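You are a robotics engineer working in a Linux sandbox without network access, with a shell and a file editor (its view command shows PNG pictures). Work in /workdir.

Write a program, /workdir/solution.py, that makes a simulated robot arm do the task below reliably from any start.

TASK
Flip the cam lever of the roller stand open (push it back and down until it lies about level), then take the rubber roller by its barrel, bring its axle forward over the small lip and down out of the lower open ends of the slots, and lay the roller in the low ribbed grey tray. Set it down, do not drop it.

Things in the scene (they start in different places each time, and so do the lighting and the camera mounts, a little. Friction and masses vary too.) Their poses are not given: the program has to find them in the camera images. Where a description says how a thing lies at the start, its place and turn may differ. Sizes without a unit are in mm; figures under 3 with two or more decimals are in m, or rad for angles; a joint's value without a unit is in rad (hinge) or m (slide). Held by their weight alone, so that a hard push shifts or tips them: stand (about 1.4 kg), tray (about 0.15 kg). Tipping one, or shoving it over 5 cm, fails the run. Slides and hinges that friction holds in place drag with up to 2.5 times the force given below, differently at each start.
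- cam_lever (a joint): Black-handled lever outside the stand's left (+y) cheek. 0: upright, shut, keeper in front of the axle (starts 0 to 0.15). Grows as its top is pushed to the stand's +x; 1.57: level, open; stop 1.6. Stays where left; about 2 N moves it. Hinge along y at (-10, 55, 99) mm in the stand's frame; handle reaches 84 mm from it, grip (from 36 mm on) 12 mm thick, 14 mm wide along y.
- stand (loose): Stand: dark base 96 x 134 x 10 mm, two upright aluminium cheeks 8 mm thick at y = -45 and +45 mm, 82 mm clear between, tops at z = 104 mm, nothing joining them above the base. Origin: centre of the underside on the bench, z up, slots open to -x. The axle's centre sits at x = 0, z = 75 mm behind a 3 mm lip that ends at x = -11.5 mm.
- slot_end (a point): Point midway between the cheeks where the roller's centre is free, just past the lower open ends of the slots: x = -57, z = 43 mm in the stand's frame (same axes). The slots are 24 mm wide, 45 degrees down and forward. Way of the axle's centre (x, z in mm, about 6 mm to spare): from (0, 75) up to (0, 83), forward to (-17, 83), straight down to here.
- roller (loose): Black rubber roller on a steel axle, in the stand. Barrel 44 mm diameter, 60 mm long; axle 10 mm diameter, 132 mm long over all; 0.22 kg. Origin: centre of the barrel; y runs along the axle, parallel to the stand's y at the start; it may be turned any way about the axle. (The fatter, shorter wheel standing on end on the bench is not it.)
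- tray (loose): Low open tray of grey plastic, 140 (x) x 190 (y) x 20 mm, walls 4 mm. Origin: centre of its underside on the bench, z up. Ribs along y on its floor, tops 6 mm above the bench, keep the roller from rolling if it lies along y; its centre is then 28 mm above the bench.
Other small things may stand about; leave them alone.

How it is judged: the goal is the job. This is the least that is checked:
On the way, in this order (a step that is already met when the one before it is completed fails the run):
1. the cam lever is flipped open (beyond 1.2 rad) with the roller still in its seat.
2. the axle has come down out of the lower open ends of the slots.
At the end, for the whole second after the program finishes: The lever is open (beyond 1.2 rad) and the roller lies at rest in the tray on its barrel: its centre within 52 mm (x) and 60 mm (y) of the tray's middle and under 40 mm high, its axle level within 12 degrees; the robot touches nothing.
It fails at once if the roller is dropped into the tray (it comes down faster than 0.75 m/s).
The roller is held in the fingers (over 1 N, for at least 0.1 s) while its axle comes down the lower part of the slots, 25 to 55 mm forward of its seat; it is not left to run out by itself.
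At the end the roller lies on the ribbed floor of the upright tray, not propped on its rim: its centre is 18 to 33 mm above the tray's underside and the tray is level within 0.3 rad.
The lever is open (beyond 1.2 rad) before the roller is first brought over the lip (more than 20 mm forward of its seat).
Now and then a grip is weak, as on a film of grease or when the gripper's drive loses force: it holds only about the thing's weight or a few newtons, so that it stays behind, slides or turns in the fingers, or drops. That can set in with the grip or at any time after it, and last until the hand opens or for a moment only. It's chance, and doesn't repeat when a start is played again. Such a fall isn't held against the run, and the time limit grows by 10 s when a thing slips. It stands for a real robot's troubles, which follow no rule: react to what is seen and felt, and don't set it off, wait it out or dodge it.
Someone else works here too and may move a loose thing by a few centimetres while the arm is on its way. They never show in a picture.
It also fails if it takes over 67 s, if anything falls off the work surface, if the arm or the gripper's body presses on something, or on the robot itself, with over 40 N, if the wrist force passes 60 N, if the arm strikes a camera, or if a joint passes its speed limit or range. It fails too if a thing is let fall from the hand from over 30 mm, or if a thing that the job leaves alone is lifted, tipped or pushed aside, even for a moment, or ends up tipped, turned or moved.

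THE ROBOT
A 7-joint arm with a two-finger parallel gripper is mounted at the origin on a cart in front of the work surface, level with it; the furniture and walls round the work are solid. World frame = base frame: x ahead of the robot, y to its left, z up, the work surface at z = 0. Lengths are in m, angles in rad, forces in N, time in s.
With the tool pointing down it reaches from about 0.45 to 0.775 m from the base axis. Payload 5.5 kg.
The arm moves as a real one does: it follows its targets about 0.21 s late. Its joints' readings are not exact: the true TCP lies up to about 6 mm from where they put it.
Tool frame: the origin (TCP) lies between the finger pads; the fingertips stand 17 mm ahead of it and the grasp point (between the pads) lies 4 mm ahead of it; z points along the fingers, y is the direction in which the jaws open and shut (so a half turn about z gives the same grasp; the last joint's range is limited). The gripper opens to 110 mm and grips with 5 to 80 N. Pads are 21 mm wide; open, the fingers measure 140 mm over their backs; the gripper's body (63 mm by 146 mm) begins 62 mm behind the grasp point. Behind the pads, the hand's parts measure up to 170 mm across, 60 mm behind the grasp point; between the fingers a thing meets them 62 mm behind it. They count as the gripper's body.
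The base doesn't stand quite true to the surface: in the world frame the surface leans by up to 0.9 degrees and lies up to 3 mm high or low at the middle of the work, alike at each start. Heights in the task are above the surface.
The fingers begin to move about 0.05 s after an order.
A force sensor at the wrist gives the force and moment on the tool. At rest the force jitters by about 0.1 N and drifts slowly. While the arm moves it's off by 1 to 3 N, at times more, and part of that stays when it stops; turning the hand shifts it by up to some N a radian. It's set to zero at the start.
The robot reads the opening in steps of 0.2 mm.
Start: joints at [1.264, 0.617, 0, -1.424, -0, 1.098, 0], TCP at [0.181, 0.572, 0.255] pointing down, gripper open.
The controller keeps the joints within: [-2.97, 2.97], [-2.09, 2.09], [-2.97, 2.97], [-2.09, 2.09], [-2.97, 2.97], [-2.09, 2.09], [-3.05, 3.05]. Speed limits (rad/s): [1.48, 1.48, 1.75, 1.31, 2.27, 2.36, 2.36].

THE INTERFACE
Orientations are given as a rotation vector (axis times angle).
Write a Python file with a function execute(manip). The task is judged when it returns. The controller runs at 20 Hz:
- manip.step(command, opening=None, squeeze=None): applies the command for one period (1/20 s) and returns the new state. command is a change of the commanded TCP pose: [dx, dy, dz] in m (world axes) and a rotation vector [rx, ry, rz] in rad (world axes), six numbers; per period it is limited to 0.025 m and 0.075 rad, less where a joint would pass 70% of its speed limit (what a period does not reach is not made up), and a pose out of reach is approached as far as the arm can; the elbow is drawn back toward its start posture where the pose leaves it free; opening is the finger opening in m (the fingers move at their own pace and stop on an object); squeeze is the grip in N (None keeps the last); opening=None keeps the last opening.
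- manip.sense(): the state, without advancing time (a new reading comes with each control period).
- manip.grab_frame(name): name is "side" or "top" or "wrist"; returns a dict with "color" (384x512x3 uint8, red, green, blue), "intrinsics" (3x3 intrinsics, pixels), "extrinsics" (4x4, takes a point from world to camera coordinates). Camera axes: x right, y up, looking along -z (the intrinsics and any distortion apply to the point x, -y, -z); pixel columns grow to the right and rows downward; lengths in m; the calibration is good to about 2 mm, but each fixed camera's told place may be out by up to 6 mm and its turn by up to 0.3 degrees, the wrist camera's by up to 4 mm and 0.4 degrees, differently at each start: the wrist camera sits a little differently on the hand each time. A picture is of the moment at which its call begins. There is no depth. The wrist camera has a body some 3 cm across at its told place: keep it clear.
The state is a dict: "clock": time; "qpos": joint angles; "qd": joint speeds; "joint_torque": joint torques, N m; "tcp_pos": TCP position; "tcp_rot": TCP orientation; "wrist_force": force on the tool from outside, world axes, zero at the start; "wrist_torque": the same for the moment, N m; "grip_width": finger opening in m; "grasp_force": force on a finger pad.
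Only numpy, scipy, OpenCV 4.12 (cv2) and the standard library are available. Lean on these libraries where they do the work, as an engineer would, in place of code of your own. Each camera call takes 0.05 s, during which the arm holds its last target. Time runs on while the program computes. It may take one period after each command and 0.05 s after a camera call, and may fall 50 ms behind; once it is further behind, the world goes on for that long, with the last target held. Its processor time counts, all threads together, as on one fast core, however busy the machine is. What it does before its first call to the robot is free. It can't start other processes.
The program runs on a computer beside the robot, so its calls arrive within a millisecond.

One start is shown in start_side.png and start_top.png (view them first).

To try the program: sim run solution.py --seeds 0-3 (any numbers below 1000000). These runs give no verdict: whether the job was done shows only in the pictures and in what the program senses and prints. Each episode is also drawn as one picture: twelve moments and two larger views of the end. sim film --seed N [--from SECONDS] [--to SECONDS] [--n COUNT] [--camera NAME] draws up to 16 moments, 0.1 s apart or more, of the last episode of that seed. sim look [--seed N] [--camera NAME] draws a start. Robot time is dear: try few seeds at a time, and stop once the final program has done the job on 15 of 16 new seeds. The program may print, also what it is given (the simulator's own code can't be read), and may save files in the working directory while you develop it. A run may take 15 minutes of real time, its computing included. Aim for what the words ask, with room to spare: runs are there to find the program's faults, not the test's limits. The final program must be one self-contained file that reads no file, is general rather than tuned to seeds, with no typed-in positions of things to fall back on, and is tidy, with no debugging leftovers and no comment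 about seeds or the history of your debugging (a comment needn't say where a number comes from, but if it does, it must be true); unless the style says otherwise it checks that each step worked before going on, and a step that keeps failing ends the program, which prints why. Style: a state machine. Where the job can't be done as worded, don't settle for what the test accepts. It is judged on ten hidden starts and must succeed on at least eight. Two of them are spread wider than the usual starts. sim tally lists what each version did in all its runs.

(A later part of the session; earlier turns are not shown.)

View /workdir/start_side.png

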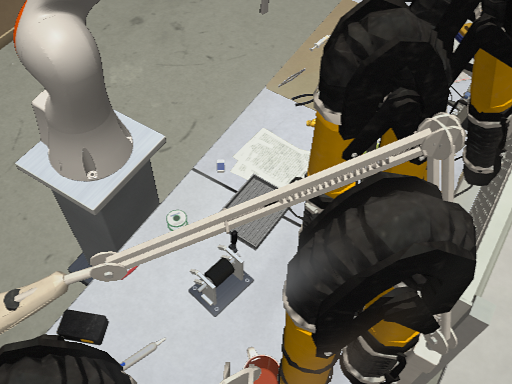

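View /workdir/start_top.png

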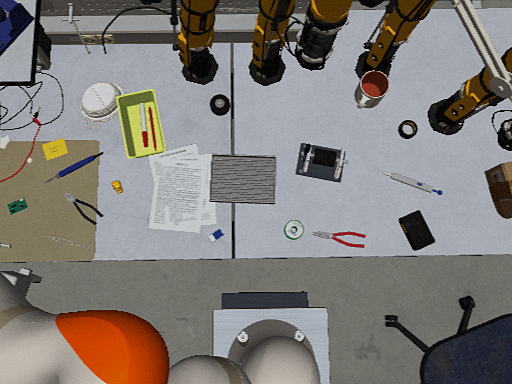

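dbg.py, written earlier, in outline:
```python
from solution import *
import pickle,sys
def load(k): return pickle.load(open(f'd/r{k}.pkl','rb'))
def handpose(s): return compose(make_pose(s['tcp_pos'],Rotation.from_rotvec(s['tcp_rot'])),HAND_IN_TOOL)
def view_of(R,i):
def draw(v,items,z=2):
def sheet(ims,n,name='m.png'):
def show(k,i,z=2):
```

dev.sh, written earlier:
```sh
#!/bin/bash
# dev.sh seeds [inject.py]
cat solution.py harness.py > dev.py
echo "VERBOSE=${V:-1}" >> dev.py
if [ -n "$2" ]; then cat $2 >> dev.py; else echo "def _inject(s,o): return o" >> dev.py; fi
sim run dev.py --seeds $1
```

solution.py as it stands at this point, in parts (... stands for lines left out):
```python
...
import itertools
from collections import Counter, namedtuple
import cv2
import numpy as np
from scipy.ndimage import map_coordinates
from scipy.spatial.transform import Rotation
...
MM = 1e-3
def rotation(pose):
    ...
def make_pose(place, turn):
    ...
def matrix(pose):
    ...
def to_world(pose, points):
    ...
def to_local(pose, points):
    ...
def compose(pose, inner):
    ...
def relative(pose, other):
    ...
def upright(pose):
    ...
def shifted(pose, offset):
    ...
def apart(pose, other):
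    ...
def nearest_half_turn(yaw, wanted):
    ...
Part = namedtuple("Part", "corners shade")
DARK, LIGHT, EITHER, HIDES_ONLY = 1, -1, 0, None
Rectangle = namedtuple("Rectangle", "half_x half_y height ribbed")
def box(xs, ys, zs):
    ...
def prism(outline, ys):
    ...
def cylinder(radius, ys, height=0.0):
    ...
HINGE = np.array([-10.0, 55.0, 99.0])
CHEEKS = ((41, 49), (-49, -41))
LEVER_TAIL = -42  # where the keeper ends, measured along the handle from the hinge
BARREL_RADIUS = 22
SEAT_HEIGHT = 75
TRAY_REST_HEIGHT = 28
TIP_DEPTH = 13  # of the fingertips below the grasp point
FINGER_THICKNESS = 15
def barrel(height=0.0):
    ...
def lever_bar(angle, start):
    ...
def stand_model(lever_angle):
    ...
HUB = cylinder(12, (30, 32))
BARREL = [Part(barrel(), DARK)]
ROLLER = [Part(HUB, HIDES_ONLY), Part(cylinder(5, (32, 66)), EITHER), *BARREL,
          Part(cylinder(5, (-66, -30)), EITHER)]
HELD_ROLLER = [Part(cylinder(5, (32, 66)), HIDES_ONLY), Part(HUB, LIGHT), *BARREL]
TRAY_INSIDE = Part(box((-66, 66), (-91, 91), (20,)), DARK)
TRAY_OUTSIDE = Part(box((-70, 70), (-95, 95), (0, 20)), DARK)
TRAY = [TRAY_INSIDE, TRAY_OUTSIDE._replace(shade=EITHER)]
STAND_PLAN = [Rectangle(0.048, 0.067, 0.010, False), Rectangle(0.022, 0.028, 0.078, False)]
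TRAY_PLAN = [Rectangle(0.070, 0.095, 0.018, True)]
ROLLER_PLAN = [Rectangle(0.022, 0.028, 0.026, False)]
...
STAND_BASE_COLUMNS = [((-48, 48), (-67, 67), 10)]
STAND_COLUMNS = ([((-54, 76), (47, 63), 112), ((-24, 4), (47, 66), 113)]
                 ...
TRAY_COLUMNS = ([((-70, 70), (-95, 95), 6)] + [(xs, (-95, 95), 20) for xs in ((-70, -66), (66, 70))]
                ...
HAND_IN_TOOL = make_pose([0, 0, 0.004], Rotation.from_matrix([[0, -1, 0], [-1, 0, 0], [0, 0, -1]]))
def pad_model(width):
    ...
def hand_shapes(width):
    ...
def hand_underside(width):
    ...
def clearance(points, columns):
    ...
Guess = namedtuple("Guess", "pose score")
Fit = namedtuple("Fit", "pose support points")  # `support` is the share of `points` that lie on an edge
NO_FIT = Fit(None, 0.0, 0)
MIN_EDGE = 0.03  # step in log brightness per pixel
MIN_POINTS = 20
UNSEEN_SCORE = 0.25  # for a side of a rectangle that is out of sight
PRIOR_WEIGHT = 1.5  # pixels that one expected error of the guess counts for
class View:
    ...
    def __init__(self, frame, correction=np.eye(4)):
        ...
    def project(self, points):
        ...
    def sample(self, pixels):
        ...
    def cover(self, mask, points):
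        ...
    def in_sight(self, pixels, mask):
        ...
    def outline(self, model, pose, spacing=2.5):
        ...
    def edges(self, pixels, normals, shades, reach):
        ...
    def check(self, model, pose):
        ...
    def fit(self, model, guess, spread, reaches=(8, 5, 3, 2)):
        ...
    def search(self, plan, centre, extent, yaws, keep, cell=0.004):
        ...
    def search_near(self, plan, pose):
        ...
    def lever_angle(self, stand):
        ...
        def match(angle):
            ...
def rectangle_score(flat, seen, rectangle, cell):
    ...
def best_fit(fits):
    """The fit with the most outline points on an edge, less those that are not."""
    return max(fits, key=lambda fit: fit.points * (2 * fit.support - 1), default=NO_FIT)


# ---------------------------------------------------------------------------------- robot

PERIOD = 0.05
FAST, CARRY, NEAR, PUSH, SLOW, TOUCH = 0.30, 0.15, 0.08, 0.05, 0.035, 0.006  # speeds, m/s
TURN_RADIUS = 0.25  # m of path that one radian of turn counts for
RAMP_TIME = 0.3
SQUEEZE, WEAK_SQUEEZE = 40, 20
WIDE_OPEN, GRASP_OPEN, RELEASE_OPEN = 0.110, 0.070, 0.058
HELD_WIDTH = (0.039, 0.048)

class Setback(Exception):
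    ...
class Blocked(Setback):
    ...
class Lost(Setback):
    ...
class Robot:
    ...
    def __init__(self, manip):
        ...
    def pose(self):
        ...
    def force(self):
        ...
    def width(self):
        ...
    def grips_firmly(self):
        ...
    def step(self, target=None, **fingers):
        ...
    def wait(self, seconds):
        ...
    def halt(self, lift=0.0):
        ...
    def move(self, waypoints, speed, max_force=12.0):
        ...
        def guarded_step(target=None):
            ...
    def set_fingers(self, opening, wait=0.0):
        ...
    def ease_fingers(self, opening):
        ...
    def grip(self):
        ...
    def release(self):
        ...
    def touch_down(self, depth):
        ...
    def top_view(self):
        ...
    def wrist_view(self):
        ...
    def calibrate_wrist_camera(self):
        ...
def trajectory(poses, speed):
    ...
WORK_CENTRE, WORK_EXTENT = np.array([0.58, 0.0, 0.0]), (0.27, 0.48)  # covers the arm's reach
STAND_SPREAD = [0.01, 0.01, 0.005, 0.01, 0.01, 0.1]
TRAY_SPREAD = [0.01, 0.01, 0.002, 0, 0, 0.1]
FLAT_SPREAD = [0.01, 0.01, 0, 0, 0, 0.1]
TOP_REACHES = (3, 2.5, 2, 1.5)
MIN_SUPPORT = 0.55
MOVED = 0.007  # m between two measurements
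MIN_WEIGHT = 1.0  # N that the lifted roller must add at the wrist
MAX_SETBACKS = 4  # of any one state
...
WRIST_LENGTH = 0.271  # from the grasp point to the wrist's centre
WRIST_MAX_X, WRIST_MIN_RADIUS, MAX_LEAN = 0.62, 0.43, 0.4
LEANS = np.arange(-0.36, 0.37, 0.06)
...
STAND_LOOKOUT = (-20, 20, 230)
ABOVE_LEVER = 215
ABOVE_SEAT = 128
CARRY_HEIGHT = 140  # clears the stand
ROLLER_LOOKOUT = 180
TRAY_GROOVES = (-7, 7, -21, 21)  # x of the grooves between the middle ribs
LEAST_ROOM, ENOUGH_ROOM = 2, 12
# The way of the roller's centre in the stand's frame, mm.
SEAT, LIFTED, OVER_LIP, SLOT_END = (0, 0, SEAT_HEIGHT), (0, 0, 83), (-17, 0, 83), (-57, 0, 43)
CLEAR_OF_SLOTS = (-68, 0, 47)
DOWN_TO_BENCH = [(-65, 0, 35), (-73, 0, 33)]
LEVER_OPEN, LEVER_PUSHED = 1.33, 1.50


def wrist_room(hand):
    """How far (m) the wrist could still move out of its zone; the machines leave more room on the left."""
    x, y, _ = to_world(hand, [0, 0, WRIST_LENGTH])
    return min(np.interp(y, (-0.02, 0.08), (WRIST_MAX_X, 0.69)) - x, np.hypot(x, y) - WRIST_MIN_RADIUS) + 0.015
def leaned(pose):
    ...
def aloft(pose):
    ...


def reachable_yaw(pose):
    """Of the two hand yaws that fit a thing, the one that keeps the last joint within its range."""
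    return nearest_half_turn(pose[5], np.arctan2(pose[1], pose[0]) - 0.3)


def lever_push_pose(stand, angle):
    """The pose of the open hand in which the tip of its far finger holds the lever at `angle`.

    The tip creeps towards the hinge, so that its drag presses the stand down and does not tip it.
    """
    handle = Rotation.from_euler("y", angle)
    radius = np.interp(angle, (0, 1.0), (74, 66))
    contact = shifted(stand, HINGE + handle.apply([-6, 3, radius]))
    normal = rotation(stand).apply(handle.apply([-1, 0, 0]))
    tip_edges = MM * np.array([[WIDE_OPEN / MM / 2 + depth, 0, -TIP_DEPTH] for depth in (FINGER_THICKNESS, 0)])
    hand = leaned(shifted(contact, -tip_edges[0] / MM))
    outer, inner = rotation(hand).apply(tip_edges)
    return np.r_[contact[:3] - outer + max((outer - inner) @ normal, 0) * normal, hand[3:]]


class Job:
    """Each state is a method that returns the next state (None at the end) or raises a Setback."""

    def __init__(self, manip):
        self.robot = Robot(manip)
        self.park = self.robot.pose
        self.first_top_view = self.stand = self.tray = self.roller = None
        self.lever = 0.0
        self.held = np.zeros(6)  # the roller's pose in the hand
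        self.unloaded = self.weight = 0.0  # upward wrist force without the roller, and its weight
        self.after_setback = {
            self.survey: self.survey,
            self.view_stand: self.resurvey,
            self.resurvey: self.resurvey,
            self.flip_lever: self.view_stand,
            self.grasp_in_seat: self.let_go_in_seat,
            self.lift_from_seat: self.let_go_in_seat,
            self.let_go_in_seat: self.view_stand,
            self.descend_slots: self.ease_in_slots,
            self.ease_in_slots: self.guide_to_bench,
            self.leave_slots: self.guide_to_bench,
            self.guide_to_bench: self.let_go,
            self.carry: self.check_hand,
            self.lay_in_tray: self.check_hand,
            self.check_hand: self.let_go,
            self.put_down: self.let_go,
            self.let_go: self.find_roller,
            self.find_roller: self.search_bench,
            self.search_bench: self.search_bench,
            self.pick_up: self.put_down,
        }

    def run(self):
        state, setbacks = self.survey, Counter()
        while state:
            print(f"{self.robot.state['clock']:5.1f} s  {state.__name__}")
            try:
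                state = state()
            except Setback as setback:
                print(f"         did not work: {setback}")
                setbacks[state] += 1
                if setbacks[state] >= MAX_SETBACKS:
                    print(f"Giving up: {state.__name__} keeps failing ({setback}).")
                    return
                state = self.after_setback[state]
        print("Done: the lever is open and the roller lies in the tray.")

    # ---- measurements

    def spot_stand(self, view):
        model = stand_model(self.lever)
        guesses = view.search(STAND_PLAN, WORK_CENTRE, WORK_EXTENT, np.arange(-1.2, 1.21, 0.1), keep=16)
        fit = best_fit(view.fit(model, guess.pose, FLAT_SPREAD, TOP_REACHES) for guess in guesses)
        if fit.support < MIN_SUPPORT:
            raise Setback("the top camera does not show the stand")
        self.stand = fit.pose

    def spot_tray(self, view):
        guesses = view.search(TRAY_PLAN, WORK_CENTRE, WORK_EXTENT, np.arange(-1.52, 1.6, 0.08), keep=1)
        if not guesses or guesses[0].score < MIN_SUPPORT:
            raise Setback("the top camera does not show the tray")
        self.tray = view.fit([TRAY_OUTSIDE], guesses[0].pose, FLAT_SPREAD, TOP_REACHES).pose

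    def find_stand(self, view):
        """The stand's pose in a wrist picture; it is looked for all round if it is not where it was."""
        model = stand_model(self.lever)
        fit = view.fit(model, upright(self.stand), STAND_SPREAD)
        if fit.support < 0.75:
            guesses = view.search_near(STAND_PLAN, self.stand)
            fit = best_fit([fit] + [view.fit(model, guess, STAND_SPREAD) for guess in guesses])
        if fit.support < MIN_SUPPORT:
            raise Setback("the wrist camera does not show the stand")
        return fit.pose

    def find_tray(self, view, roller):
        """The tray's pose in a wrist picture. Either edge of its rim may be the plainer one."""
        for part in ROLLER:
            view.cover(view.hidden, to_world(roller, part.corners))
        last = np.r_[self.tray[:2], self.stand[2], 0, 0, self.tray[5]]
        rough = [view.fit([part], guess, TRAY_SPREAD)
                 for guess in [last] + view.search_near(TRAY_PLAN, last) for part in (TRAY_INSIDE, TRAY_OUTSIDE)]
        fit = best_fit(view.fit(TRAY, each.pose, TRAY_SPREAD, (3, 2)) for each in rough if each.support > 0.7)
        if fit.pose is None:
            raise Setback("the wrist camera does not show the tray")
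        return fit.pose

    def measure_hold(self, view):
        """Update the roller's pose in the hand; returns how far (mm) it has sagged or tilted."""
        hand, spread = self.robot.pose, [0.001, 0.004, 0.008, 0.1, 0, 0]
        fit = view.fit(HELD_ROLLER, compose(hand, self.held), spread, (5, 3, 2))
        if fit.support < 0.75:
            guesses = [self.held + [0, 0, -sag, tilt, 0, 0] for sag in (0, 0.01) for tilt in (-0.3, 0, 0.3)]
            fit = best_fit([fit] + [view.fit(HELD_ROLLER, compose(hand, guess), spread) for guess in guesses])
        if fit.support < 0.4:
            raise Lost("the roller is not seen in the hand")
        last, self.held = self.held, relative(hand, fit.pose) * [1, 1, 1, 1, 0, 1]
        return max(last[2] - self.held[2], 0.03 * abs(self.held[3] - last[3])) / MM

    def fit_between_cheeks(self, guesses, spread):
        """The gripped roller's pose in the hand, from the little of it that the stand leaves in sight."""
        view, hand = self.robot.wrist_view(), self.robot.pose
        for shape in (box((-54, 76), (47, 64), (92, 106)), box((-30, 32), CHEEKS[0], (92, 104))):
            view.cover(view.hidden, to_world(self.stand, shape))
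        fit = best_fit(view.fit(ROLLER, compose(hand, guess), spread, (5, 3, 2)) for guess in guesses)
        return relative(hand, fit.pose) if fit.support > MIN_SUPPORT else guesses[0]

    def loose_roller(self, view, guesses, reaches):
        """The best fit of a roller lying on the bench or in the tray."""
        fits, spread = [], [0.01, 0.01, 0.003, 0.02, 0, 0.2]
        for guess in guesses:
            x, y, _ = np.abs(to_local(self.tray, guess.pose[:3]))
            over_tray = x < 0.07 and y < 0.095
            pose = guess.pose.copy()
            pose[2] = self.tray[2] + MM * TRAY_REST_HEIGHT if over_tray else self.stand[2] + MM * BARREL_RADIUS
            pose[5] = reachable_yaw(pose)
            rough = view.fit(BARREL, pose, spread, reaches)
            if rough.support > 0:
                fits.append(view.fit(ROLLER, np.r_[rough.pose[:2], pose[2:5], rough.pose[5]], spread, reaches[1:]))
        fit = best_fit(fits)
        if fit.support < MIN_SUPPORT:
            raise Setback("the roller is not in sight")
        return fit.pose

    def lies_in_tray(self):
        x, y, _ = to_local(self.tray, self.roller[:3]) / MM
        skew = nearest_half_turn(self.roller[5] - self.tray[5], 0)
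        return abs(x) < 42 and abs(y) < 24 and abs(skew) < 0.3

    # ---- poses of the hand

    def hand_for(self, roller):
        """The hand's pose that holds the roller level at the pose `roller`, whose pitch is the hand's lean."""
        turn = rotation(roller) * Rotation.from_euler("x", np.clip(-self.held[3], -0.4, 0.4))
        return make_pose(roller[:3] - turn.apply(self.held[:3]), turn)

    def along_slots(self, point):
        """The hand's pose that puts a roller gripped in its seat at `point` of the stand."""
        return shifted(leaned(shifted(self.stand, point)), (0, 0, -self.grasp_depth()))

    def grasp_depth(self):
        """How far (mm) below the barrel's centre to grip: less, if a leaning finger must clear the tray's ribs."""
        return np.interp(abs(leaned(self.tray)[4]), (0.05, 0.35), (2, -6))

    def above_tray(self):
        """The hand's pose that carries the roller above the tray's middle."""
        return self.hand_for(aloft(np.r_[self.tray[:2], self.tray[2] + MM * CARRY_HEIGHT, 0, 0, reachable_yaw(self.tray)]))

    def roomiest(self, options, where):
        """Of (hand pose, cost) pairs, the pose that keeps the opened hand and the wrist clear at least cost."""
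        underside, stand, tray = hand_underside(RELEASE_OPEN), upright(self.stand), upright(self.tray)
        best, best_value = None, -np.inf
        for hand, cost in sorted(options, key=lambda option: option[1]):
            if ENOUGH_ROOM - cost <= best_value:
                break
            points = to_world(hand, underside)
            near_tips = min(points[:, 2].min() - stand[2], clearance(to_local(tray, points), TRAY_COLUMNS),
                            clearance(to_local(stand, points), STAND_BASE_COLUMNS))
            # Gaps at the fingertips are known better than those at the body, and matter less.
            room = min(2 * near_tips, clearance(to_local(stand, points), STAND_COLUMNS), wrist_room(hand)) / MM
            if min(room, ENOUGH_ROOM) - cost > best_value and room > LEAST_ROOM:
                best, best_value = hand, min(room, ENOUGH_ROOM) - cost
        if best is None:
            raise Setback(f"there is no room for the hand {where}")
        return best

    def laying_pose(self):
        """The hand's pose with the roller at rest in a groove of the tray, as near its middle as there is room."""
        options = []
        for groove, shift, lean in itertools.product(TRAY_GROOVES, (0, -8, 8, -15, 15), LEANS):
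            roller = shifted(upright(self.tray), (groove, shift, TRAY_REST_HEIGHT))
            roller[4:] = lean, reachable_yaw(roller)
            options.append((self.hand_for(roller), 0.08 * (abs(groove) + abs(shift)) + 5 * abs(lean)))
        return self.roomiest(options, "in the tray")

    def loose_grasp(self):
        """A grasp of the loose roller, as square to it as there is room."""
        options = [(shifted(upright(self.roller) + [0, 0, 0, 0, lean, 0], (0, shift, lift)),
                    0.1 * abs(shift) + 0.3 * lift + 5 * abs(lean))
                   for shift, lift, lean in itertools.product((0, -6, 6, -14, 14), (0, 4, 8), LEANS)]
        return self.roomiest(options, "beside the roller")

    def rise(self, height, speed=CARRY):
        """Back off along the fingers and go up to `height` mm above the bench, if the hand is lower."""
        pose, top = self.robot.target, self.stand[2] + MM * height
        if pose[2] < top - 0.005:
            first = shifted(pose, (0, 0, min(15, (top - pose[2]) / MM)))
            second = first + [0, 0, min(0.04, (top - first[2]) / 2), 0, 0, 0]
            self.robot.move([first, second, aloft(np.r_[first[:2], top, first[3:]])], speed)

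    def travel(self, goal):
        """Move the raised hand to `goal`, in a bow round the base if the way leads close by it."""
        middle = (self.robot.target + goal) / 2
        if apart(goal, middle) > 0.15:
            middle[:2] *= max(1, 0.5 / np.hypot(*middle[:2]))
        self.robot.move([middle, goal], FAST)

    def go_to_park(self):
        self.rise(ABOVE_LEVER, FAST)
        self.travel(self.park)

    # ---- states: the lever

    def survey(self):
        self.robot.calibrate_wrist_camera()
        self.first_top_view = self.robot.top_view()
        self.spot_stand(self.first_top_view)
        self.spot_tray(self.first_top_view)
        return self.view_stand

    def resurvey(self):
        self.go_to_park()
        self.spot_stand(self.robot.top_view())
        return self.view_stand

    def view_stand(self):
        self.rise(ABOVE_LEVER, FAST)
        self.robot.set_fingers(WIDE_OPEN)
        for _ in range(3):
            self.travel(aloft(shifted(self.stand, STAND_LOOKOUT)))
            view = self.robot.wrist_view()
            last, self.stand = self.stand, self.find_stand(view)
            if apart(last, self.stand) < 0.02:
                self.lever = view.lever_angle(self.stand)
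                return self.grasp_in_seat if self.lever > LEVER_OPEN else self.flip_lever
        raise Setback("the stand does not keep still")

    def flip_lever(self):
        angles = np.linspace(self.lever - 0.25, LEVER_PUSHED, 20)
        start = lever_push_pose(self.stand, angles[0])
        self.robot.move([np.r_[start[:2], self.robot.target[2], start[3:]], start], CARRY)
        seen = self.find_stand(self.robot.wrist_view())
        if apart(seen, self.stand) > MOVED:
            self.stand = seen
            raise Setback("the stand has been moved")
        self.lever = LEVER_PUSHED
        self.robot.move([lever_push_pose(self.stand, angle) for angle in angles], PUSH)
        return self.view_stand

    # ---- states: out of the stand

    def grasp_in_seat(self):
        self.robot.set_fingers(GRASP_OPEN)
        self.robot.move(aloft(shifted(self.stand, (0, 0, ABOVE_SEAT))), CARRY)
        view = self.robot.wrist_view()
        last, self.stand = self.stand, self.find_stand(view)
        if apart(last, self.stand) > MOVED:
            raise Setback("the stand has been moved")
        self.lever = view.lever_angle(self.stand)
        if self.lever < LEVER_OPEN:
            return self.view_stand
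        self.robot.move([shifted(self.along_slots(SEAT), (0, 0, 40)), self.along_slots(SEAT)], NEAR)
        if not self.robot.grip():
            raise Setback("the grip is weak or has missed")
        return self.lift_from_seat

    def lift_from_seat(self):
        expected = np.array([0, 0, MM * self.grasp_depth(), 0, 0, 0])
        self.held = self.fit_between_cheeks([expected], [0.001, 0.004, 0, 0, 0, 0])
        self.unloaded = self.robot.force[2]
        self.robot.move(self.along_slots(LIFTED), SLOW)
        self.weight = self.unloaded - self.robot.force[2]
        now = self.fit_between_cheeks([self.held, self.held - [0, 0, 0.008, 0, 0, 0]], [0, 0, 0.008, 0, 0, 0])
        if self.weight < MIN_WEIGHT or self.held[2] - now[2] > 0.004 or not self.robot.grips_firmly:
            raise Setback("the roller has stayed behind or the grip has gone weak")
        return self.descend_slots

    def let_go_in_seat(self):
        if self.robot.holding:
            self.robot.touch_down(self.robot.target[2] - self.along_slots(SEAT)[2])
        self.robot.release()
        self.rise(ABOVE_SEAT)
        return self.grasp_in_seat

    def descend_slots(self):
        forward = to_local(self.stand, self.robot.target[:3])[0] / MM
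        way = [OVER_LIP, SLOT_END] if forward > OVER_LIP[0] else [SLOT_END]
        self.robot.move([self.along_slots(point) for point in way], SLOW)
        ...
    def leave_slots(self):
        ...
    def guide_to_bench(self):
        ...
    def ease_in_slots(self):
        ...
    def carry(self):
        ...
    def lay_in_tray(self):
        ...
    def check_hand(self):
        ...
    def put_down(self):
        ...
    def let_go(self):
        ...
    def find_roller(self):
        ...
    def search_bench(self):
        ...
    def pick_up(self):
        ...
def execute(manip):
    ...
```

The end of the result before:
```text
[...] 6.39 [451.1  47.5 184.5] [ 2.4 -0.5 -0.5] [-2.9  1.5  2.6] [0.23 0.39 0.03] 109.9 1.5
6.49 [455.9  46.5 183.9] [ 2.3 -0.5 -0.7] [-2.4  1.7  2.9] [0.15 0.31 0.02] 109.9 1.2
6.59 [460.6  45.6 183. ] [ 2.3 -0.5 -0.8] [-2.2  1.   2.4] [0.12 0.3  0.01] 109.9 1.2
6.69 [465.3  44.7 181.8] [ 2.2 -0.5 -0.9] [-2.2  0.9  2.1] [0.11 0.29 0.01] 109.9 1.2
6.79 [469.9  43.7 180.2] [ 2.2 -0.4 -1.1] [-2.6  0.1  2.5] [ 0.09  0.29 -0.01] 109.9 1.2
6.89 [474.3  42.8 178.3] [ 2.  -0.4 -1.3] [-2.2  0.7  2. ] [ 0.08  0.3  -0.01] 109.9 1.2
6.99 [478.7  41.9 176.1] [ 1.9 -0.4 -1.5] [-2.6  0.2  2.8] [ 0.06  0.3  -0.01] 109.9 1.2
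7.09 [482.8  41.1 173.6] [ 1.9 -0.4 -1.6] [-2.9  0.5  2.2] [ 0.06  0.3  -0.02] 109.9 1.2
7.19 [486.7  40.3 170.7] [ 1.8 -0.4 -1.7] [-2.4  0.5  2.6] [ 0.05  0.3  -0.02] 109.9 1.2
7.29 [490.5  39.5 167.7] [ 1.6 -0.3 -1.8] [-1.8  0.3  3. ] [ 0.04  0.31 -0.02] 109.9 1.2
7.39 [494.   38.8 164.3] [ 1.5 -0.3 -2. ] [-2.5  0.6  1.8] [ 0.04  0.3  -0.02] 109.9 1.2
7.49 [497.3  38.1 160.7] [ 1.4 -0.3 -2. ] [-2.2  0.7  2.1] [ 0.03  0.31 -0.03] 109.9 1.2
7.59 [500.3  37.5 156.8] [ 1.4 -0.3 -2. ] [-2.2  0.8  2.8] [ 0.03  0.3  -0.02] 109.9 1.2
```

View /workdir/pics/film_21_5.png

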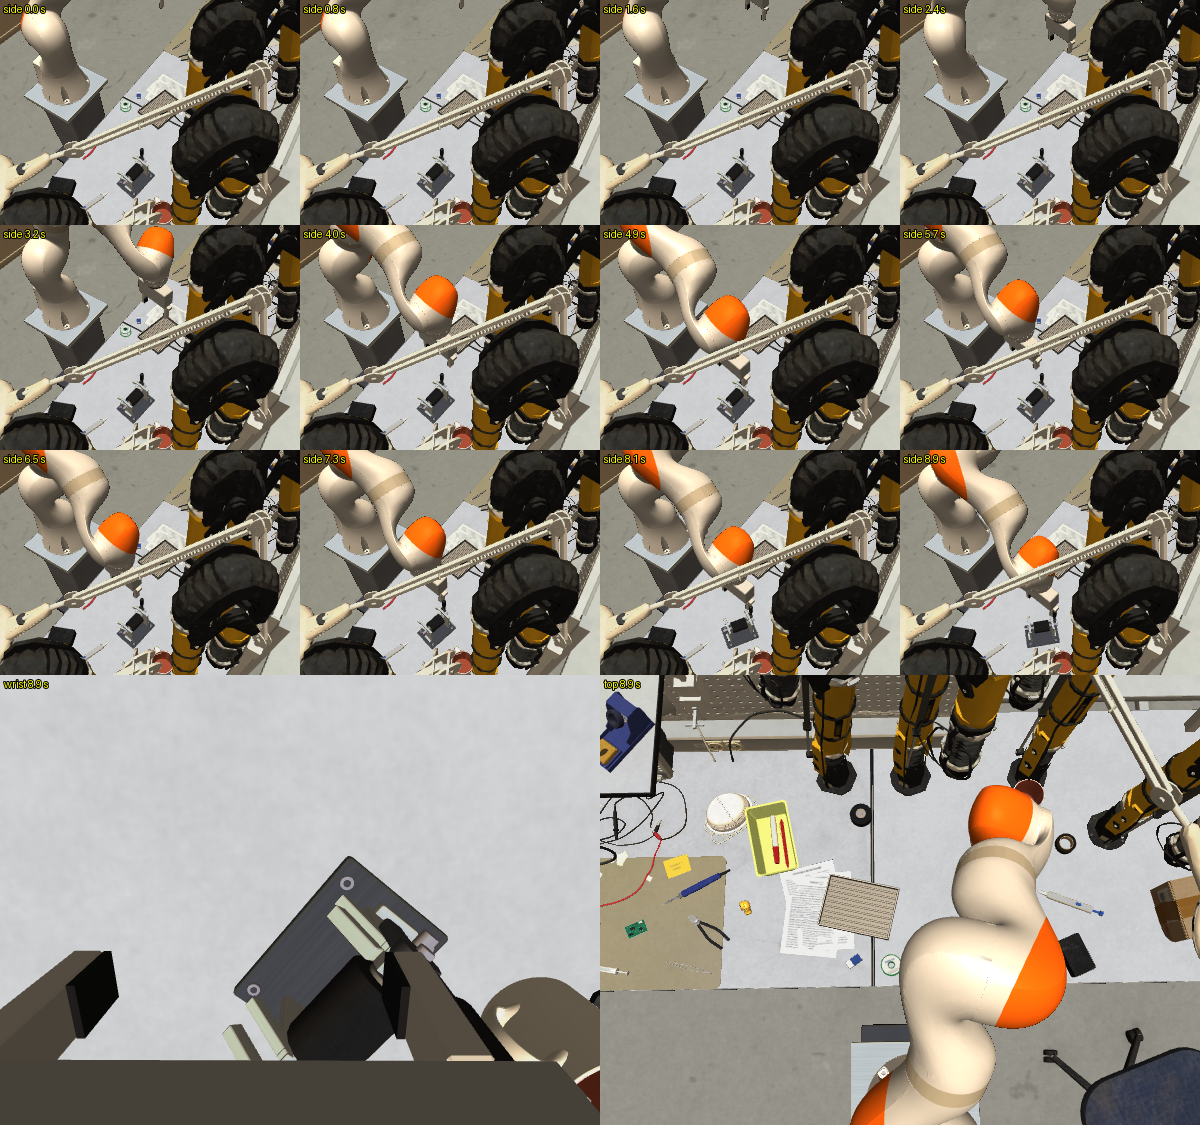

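```bash
cd /workdir; python3 -c "
from dbg import *
for k in range(0,18):
    R=load(k);t0=R['frames'][3][2]['clock'];F0=R['frames'][3][2]['wrist_force'];st=max([f[2] for f in R['fits'] if f[0]==2],key=lambda r:r[1])[0]
    S=[s for s,_,_ in R['steps'] if t0<s['clock']<t0+3.2];i=next(i for i,s in enumerate(S) if s['grasp_force']>.6 and s['grip_width']>.1 or k<4 and s['grasp_force']>.6)
    out=[]
    for a in (1,7,13):
        F=np.mean([rotation(upright(st)).inv().apply(s['wrist_force']-F0) for s in S[i+a:i+a+6]],0);h=to_local(st,handpose(S[i+a+3])[:3])*1e3+[70 if k>3 else 15,0,-13]-HINGE
        th=np.arctan2(h[0],h[2])+6/70;N=-F[0]*np.cos(th)+F[2]*np.sin(th);T=F[0]*np.sin(th)+F[2]*np.cos(th)
        out.append('th %.2f Fx %.1f N %.1f mu %.2f tau %.2f'%(th,-F[0],N,T/N,(N*np.hypot(h[0],h[2])-6*T)/1e3))
    print(k,' | '.join(out))
"
```

```text
0 th 0.21 Fx 1.7 N 2.1 mu 0.88 tau 0.14 | th 0.41 Fx 0.9 N 1.9 mu 1.18 tau 0.12 | th 0.62 Fx 0.5 N 2.1 mu 1.00 tau 0.13
1 th 0.27 Fx 3.7 N 4.7 mu 0.69 tau 0.32 | th 0.47 Fx 1.7 N 3.9 mu 0.97 tau 0.25 | th 0.68 Fx 0.9 N 4.1 mu 0.90 tau 0.27
2 th 0.21 Fx 2.0 N 2.4 mu 0.79 tau 0.16 | th 0.42 Fx 1.0 N 2.0 mu 1.07 tau 0.13 | th 0.63 Fx 0.4 N 2.0 mu 1.02 tau 0.13
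3 th 0.23 Fx 1.9 N 2.4 mu 0.79 tau 0.16 | th 0.43 Fx 1.1 N 2.0 mu 0.87 tau 0.13 | th 0.65 Fx 0.9 N 2.3 mu 0.67 tau 0.15
4 th 0.20 Fx 1.6 N 2.0 mu 1.03 tau 0.13 | th 0.41 Fx 1.1 N 2.1 mu 0.94 tau 0.13 | th 0.62 Fx 0.7 N 2.4 mu 0.91 tau 0.15
5 th 0.31 Fx 2.4 N 3.5 mu 0.90 tau 0.22 | th 0.53 Fx 1.3 N 3.5 mu 0.98 tau 0.22 | th 0.75 Fx 0.1 N 3.4 mu 1.05 tau 0.21
6 th 0.28 Fx 3.1 N 4.0 mu 0.68 tau 0.26 | th 0.50 Fx 1.9 N 3.9 mu 0.83 tau 0.25 | th 0.72 Fx 1.5 N 4.6 mu 0.67 tau 0.29
7 th 0.18 Fx 1.9 N 2.3 mu 0.70 tau 0.16 | th 0.38 Fx 1.8 N 2.6 mu 0.68 tau 0.18 | th 0.59 Fx 0.7 N 2.2 mu 0.94 tau 0.14
8 th 0.27 Fx 2.4 N 3.3 mu 0.90 tau 0.22 | th 0.48 Fx 1.7 N 3.7 mu 0.94 tau 0.24 | th 0.69 Fx 0.6 N 3.7 mu 0.95 tau 0.24
9 th 0.17 Fx 2.6 N 2.9 mu 0.62 tau 0.21 | th 0.36 Fx 1.6 N 2.7 mu 0.97 tau 0.18 | th 0.56 Fx 1.4 N 3.1 mu 0.72 tau 0.20
10 th 0.27 Fx 2.8 N 4.0 mu 1.01 tau 0.27 | th 0.47 Fx 1.6 N 3.9 mu 1.05 tau 0.26 | th 0.68 Fx -0.1 N 3.8 mu 1.28 tau 0.24
11 th 0.17 Fx 2.6 N 2.9 mu 0.59 tau 0.21 | th 0.36 Fx 1.6 N 2.7 mu 0.95 tau 0.18 | th 0.56 Fx 1.4 N 3.0 mu 0.70 tau 0.20
12 th 0.21 Fx 3.2 N 3.6 mu 0.47 tau 0.26 | th 0.42 Fx 2.9 N 3.9 mu 0.44 tau 0.27 | th 0.62 Fx 3.0 N 4.1 mu 0.15 tau 0.28
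13 th 0.22 Fx 2.9 N 3.5 mu 0.61 tau 0.24 | th 0.42 Fx 2.4 N 3.3 mu 0.43 tau 0.23 | th 0.63 Fx 2.2 N 3.3 mu 0.21 tau 0.22
14 th 0.21 Fx 2.2 N 2.7 mu 0.86 tau 0.19 | th 0.42 Fx 2.5 N 3.4 mu 0.44 tau 0.24 | th 0.62 Fx 2.5 N 3.9 mu 0.26 tau 0.26
15 th 0.31 Fx 2.1 N 3.0 mu 0.79 tau 0.20 | th 0.51 Fx 1.6 N 3.2 mu 0.74 tau 0.21 | th 0.72 Fx 0.7 N 3.1 mu 0.81 tau 0.20
16 th 0.34 Fx 2.3 N 3.4 mu 0.75 tau 0.23 | th 0.55 Fx 1.2 N 3.0 mu 0.89 tau 0.20 | th 0.76 Fx 0.3 N 3.3 mu 0.90 tau 0.21
17 th 0.21 Fx 2.8 N 3.3 mu 0.57 tau 0.23 | th 0.42 Fx 2.3 N 3.5 mu 0.60 tau 0.24 | th 0.62 Fx 1.4 N 3.4 mu 0.66 tau 0.22
```

```bash
cd /workdir; python3 - <<'E'
s=open('solution.py').read()
def rep(a,b):
    global s
    assert s.count(a)==1,(s.count(a),a)
    s=s.replace(a,b)
def between(a,b,new):
    global s
    i=s.index(a);j=s.index(b,i);s=s[:i]+new+s[j:]
between("def lever_push_pose","class Job",'''def lever_stroke(stand, first, last, wedge):
    """Poses of the open hand whose far finger pushes the lever from angle `first` to `last`.

    A level push can slide the stand before the lever gives. So the finger slides down the handle
    as it pushes, and leans over its tip by `wedge` (rad) as far as the wrist has room: most of
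    the force then goes downwards and pins the stand.
    """
    outer_edge, inner_edge = (MM * np.array([WIDE_OPEN / MM / 2 + depth, 0, -TIP_DEPTH])
                              for depth in (FINGER_THICKNESS, 0))

    def hand_at(angle, lean):
        handle, turn = Rotation.from_euler("y", angle), Rotation.from_euler("yz", [lean, stand[5]])
        slid, overhang = min(5 + 15 * (angle - first), 20), max(lean - angle, 0)
        tip = HINGE + handle.apply([-6 - slid * np.sin(overhang), 3, 84 - slid * np.cos(overhang)])
        normal = rotation(stand).apply(handle.apply([-1, 0, 0]))
        inner_dip = max(turn.apply(outer_edge - inner_edge) @ normal, 0)
        return make_pose(shifted(stand, tip)[:3] - turn.apply(outer_edge) + inner_dip * normal, turn)

    leans = sorted(np.arange(-MAX_LEAN, WEDGE + 0.01, 0.02), key=lambda lean: abs(lean - wedge))
    poses = []
    for angle in np.linspace(first, last, 12):
        hand = next((hand for hand in (hand_at(angle, lean) for lean in leans) if wrist_room(hand) > 0.006), None)
        if hand is None:
            raise Setback("the lever is out of reach")
        poses.append(hand)
    return poses


''')
rep("LEVER_OPEN, LEVER_PUSHED = 1.33, 1.50",'''# Lever angles, rad: what each of the two strokes aims at, and what it must have reached.
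CRACK_TO, CRACKED, FLIP_TO, LEVER_OPEN = 0.5, 0.35, 1.5, 1.35
RUN_UP = 0.25  # a stroke starts this far short of the handle
WEDGE = 0.48
MAX_SHOVE = 0.033  # m by which the stand may have slid before a further stroke''')
rep("FAST, CARRY, NEAR, PUSH, SLOW, TOUCH = 0.30, 0.15, 0.08, 0.05, 0.035, 0.006","FAST, BRISK, CARRY, NEAR, SLOW, TOUCH = 0.30, 0.22, 0.15, 0.08, 0.038, 0.006")
rep("            self.flip_lever: self.view_stand,\n","            self.crack_lever: self.view_stand,\n            self.flip_lever: self.view_stand,\n")
rep("        self.lever = 0.0\n","        self.lever = 0.0\n        self.shoved = 0.0  # how far the lever strokes have moved the stand\n")
between("    def view_stand","    # ---- states: out of",'''    def view_stand(self):
        self.look_at_stand()
        return self.next_for_lever()

    def crack_lever(self):
        """The first stroke. It is brisk if the wedge is poor or has failed, so that the stand's inertia helps."""
        if self.shoved > MAX_SHOVE:
            raise Setback("another stroke could shove the stand too far")
        stroke = lever_stroke(self.stand, self.lever - RUN_UP, CRACK_TO, WEDGE)
        pinned = stroke[4][4] > 0.7 * WEDGE and self.shoved < MOVED
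        self.push_lever(stroke, SLOW if pinned else BRISK, max_force=30, expected=CRACK_TO)
        if self.lever < CRACKED:
            raise Setback("the lever has not given")
        return self.next_for_lever()

    def flip_lever(self):
        self.push_lever(lever_stroke(self.stand, self.lever - RUN_UP, FLIP_TO, 0), SLOW, max_force=12, expected=FLIP_TO)
        if self.lever < LEVER_OPEN:
            raise Setback("the lever is not open")
        return self.grasp_in_seat

    def next_for_lever(self):
        if self.lever < CRACKED:
            return self.crack_lever
        return self.flip_lever if self.lever < LEVER_OPEN else self.grasp_in_seat

    def look_at_stand(self):
        """Measure the stand and its lever from above."""
        self.rise(ABOVE_LEVER, FAST)
        self.robot.set_fingers(WIDE_OPEN)
        for _ in range(3):
            self.travel(aloft(shifted(self.stand, STAND_LOOKOUT)))
            view = self.robot.wrist_view()
            last, self.stand = self.stand, self.find_stand(view)
            if apart(last, self.stand) < 0.02:
                self.lever = view.lever_angle(self.stand)
                return
        raise Setback("the stand does not keep still")

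    def push_lever(self, stroke, speed, max_force, expected):
        """Check that the stand is still in its place, run the stroke and look at what it did."""
        before = self.stand
        self.robot.move(leaned(np.r_[stroke[0][:2], self.robot.target[2], stroke[0][3:]]), BRISK)
        seen = self.find_stand(self.robot.wrist_view())
        if apart(seen, before) > MOVED:
            self.stand = seen
            raise Setback("the stand has been moved")
        self.robot.move(stroke[0], CARRY)
        try:
            self.robot.move(stroke, speed, max_force)
            self.lever = expected
        finally:
            self.robot.move(shifted(upright(self.robot.target), (-12, 0, 40)) + [0, 0, 0, 0, self.robot.target[4], 0],
                            BRISK)
        self.look_at_stand()
        self.shoved += apart(before, self.stand)

''')
open('solution.py','w').write(s)
E
python3 -c "
from dbg import *
import time
for st in ([.597,-.232,0,0,0,-.15],[.66,-.07,0,0,0,.19],[.68,-.15,0,0,0,-.3],[.44,.2,0,0,0,.3]):
    for a in ((-.2,.5,WEDGE),(.25,1.5,0)):
        t=time.time();P=np.array(lever_stroke(np.array(st,float),*a));print(P[:,4].round(2),round(time.time()-t,2))
print(P)
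"; for s in 5 6 7; do ./dev.sh $s | grep -v "fit_between\|measure_hold\|laying\|find_tray\|loose" | cut -c1-170; done
```

```text
[0.44 0.42 0.4  0.38 0.36 0.34 0.32 0.3  0.3  0.28 0.26 0.26] 0.02
[0. 0. 0. 0. 0. 0. 0. 0. 0. 0. 0. 0.] 0.0
[0.28 0.26 0.26 0.24 0.22 0.2  0.18 0.16 0.16 0.14 0.12 0.12] 0.02
[ 0.    0.    0.    0.    0.    0.    0.    0.    0.    0.    0.   -0.02] 0.0
[ 0.1   0.08  0.06  0.04  0.02  0.02  0.   -0.02 -0.04 -0.06 -0.06 -0.08] 0.04
[-0.02 -0.06 -0.08 -0.1  -0.14 -0.14 -0.16 -0.18 -0.18 -0.2  -0.2  -0.2 ] 0.02
[0.48 0.48 0.48 0.48 0.48 0.48 0.48 0.48 0.48 0.48 0.48 0.48] 0.0
[0. 0. 0. 0. 0. 0. 0. 0. 0. 0. 0. 0.] 0.0
[[ 0.3596  0.2358  0.19   -0.      0.      0.3   ]
 [ 0.3673  0.2382  0.1864 -0.      0.      0.3   ]
 [ 0.3745  0.2405  0.1819 -0.      0.      0.3   ]
 [ 0.381   0.2425  0.1767 -0.      0.      0.3   ]
 [ 0.3867  0.2442  0.1709 -0.      0.      0.3   ]
 [ 0.3917  0.2458  0.1646 -0.      0.      0.3   ]
 [ 0.3958  0.247   0.1578 -0.      0.      0.3   ]
 [ 0.399   0.248   0.1508 -0.      0.      0.3   ]
 [ 0.4014  0.2488  0.1437 -0.      0.      0.3   ]
 [ 0.4032  0.2493  0.1365 -0.      0.      0.3   ]
 [ 0.4055  0.25    0.1296 -0.      0.      0.3   ]
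 [ 0.407   0.2505  0.1225 -0.      0.      0.3   ]]
seed 5: ran (40.73 s, 1.03 s of it while the program computed)
  peaks (forces smoothed over 0.04 s; joint_speed as a share of its limit): {'wrist_N': 6.8, 'joint_speed': 0.42}
  printed:
      0.0 s  survey
      0.0 s  view_stand
               . find_stand f2 [ 0.5972 -0.2319 -0.0009 -0.0054 -0.0181 -0.1545] [0.86] F [0.3 0.1 0.1] w 110.1 g 0
               . lever 0.08
      4.6 s  crack_lever
               . find_stand f3 [ 0.5976 -0.2334 -0.0035 -0.0022 -0.0092 -0.1552] [0.87] F [ 0.2 -0.3 -0.1] w 110.1 g 0
               . find_stand f4 [ 0.6014 -0.2329 -0.0015 -0.0017 -0.0184 -0.2509] [0.83] F [ 0.1  0.1 -0.2] w 110.1 g 0
               . lever 0.4
     11.3 s  flip_lever
               . find_stand f5 [ 0.6013 -0.2342 -0.0033 -0.0036 -0.013  -0.2518] [0.96] F [-0.1 -0.   0. ] w 110.1 g 0
               . find_stand f6 [ 0.6012 -0.233  -0.0011 -0.0036 -0.0193 -0.2532] [0.85] F [ 0.1 -0.1  0.1] w 110.1 g 0
               . lever 1.6
     19.3 s  grasp_in_seat
               . find_stand f7 [ 0.6017 -0.2329 -0.0006 -0.0077 -0.0243 -0.2504] [0.9] F [ 0.  -0.5 -0.1] w 70.0 g 0
               . lever 1.56
     23.0 s  lift_from_seat
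     23.9 s  descend_slots
     26.4 s  leave_slots
     27.2 s  carry
     32.3 s  lay_in_tray
     36.5 s  let_go
     37.1 s  find_roller
    Done: the lever is open and the roller lies in the tray.
    cam [ 0.5  2.5 -0.6] lever 1.56 final [-0.0073 -0.0003  0.026  -0.0019  0.      0.0304]
    rec 18
seed 5 drawn, picture: /workdir/pics/film_22_5.png
1 run
seed 6: ran (39.81 s, 1.16 s of it while the program computed)
  peaks (forces smoothed over 0.04 s; joint_speed as a share of its limit): {'wrist_N': 9.68, 'joint_speed': 0.54}
  printed:
      0.0 s  survey
      0.0 s  view_stand
               . find_stand f2 [ 0.5587  0.0468 -0.0008 -0.0063 -0.0137 -0.0918] [0.79] F [-0.3  0.  -0. ] w 110.1 g 0
               . lever 0.04
      3.6 s  crack_lever
               . find_stand f3 [ 0.559   0.0459 -0.0016 -0.0082 -0.0073 -0.0836] [0.79] F [-0.2 -0.1  0.2] w 110.1 g 0
               . find_stand f4 [ 0.5601  0.0462 -0.0015 -0.0028 -0.0151 -0.1218] [0.76] F [-0.4 -0.   0.2] w 110.1 g 0
               . lever 0.48
     10.6 s  flip_lever
               . find_stand f5 [ 0.5598  0.0454 -0.0019 -0.0042 -0.0094 -0.1202] [0.84] F [-0.1 -0.   0.1] w 110.1 g 0
               . find_stand f6 [ 0.5599  0.0462 -0.0003 -0.0082 -0.0138 -0.1218] [0.77] F [-0.3  0.2  0.2] w 110.1 g 0
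               . lever 1.56
     18.8 s  grasp_in_seat
               . find_stand f7 [ 0.5609  0.0463 -0.0016 -0.0056 -0.0213 -0.1207] [0.81] F [-0.4  0.3  0.2] w 70.0 g 0
               . lever 1.56
     22.5 s  lift_from_seat
     23.4 s  descend_slots
     25.9 s  leave_slots
     26.7 s  carry
     30.8 s  lay_in_tray
     35.1 s  let_go
     35.7 s  find_roller
    Done: the lever is open and the roller lies in the tray.
    cam [ 0.7 -0.3  4.2] lever 1.56 final [-0.0068 -0.0008  0.0243 -0.     -0.     -0.0097]
    rec 19
seed 6 drawn, picture: /workdir/pics/film_23_6.png
1 run
seed 7: ran (39.42 s, 1.22 s of it while the program computed)
  peaks (forces smoothed over 0.04 s; joint_speed as a share of its limit): {'wrist_N': 7.06, 'joint_speed': 0.5}
  printed:
      0.0 s  survey
      0.0 s  view_stand
               . find_stand f2 [ 0.5213 -0.0271 -0.0002 -0.0084 -0.0172 -0.1952] [0.82] F [ 0.   0.2 -0.2] w 110.1 g 0
               . lever 0.04
      4.0 s  crack_lever
               . find_stand f3 [ 0.5216 -0.0278 -0.0019 -0.0057 -0.0099 -0.1879] [0.83] F [-0.1 -0.2 -0. ] w 110.1 g 0
               . find_stand f4 [ 0.5219 -0.0278 -0.0013 -0.0035 -0.019  -0.2117] [0.79] F [ 0.   0.2 -0.1] w 110.1 g 0
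               . lever 0.52
     11.0 s  flip_lever
               . find_stand f5 [ 0.5214 -0.0281 -0.0008 -0.0076 -0.0107 -0.2099] [0.89] F [-0.1  0.1 -0.2] w 110.1 g 0
               . find_stand f6 [ 0.5218 -0.0278 -0.0013 -0.0079 -0.0186 -0.2089] [0.81] F [-0.1 -0.  -0.2] w 110.1 g 0
               . lever 1.56
     18.8 s  grasp_in_seat
               . find_stand f7 [ 0.5224 -0.0276 -0.0014 -0.0066 -0.0259 -0.2091] [0.84] F [-0.1  0.3 -0. ] w 70.0 g 0
               . lever 1.56
     22.5 s  lift_from_seat
     23.4 s  descend_slots
     25.9 s  leave_slots
     26.7 s  carry
     30.9 s  lay_in_tray
     35.1 s  let_go
     35.8 s  find_roller
    Done: the lever is open and the roller lies in the tray.
    cam [-1.6 -0.5  2.3] lever 1.56 final [-0.0074 -0.0044  0.0258 -0.0029  0.      0.0287]
    rec 20
seed 7 drawn, picture: /workdir/pics/film_24_7.png
1 run
```

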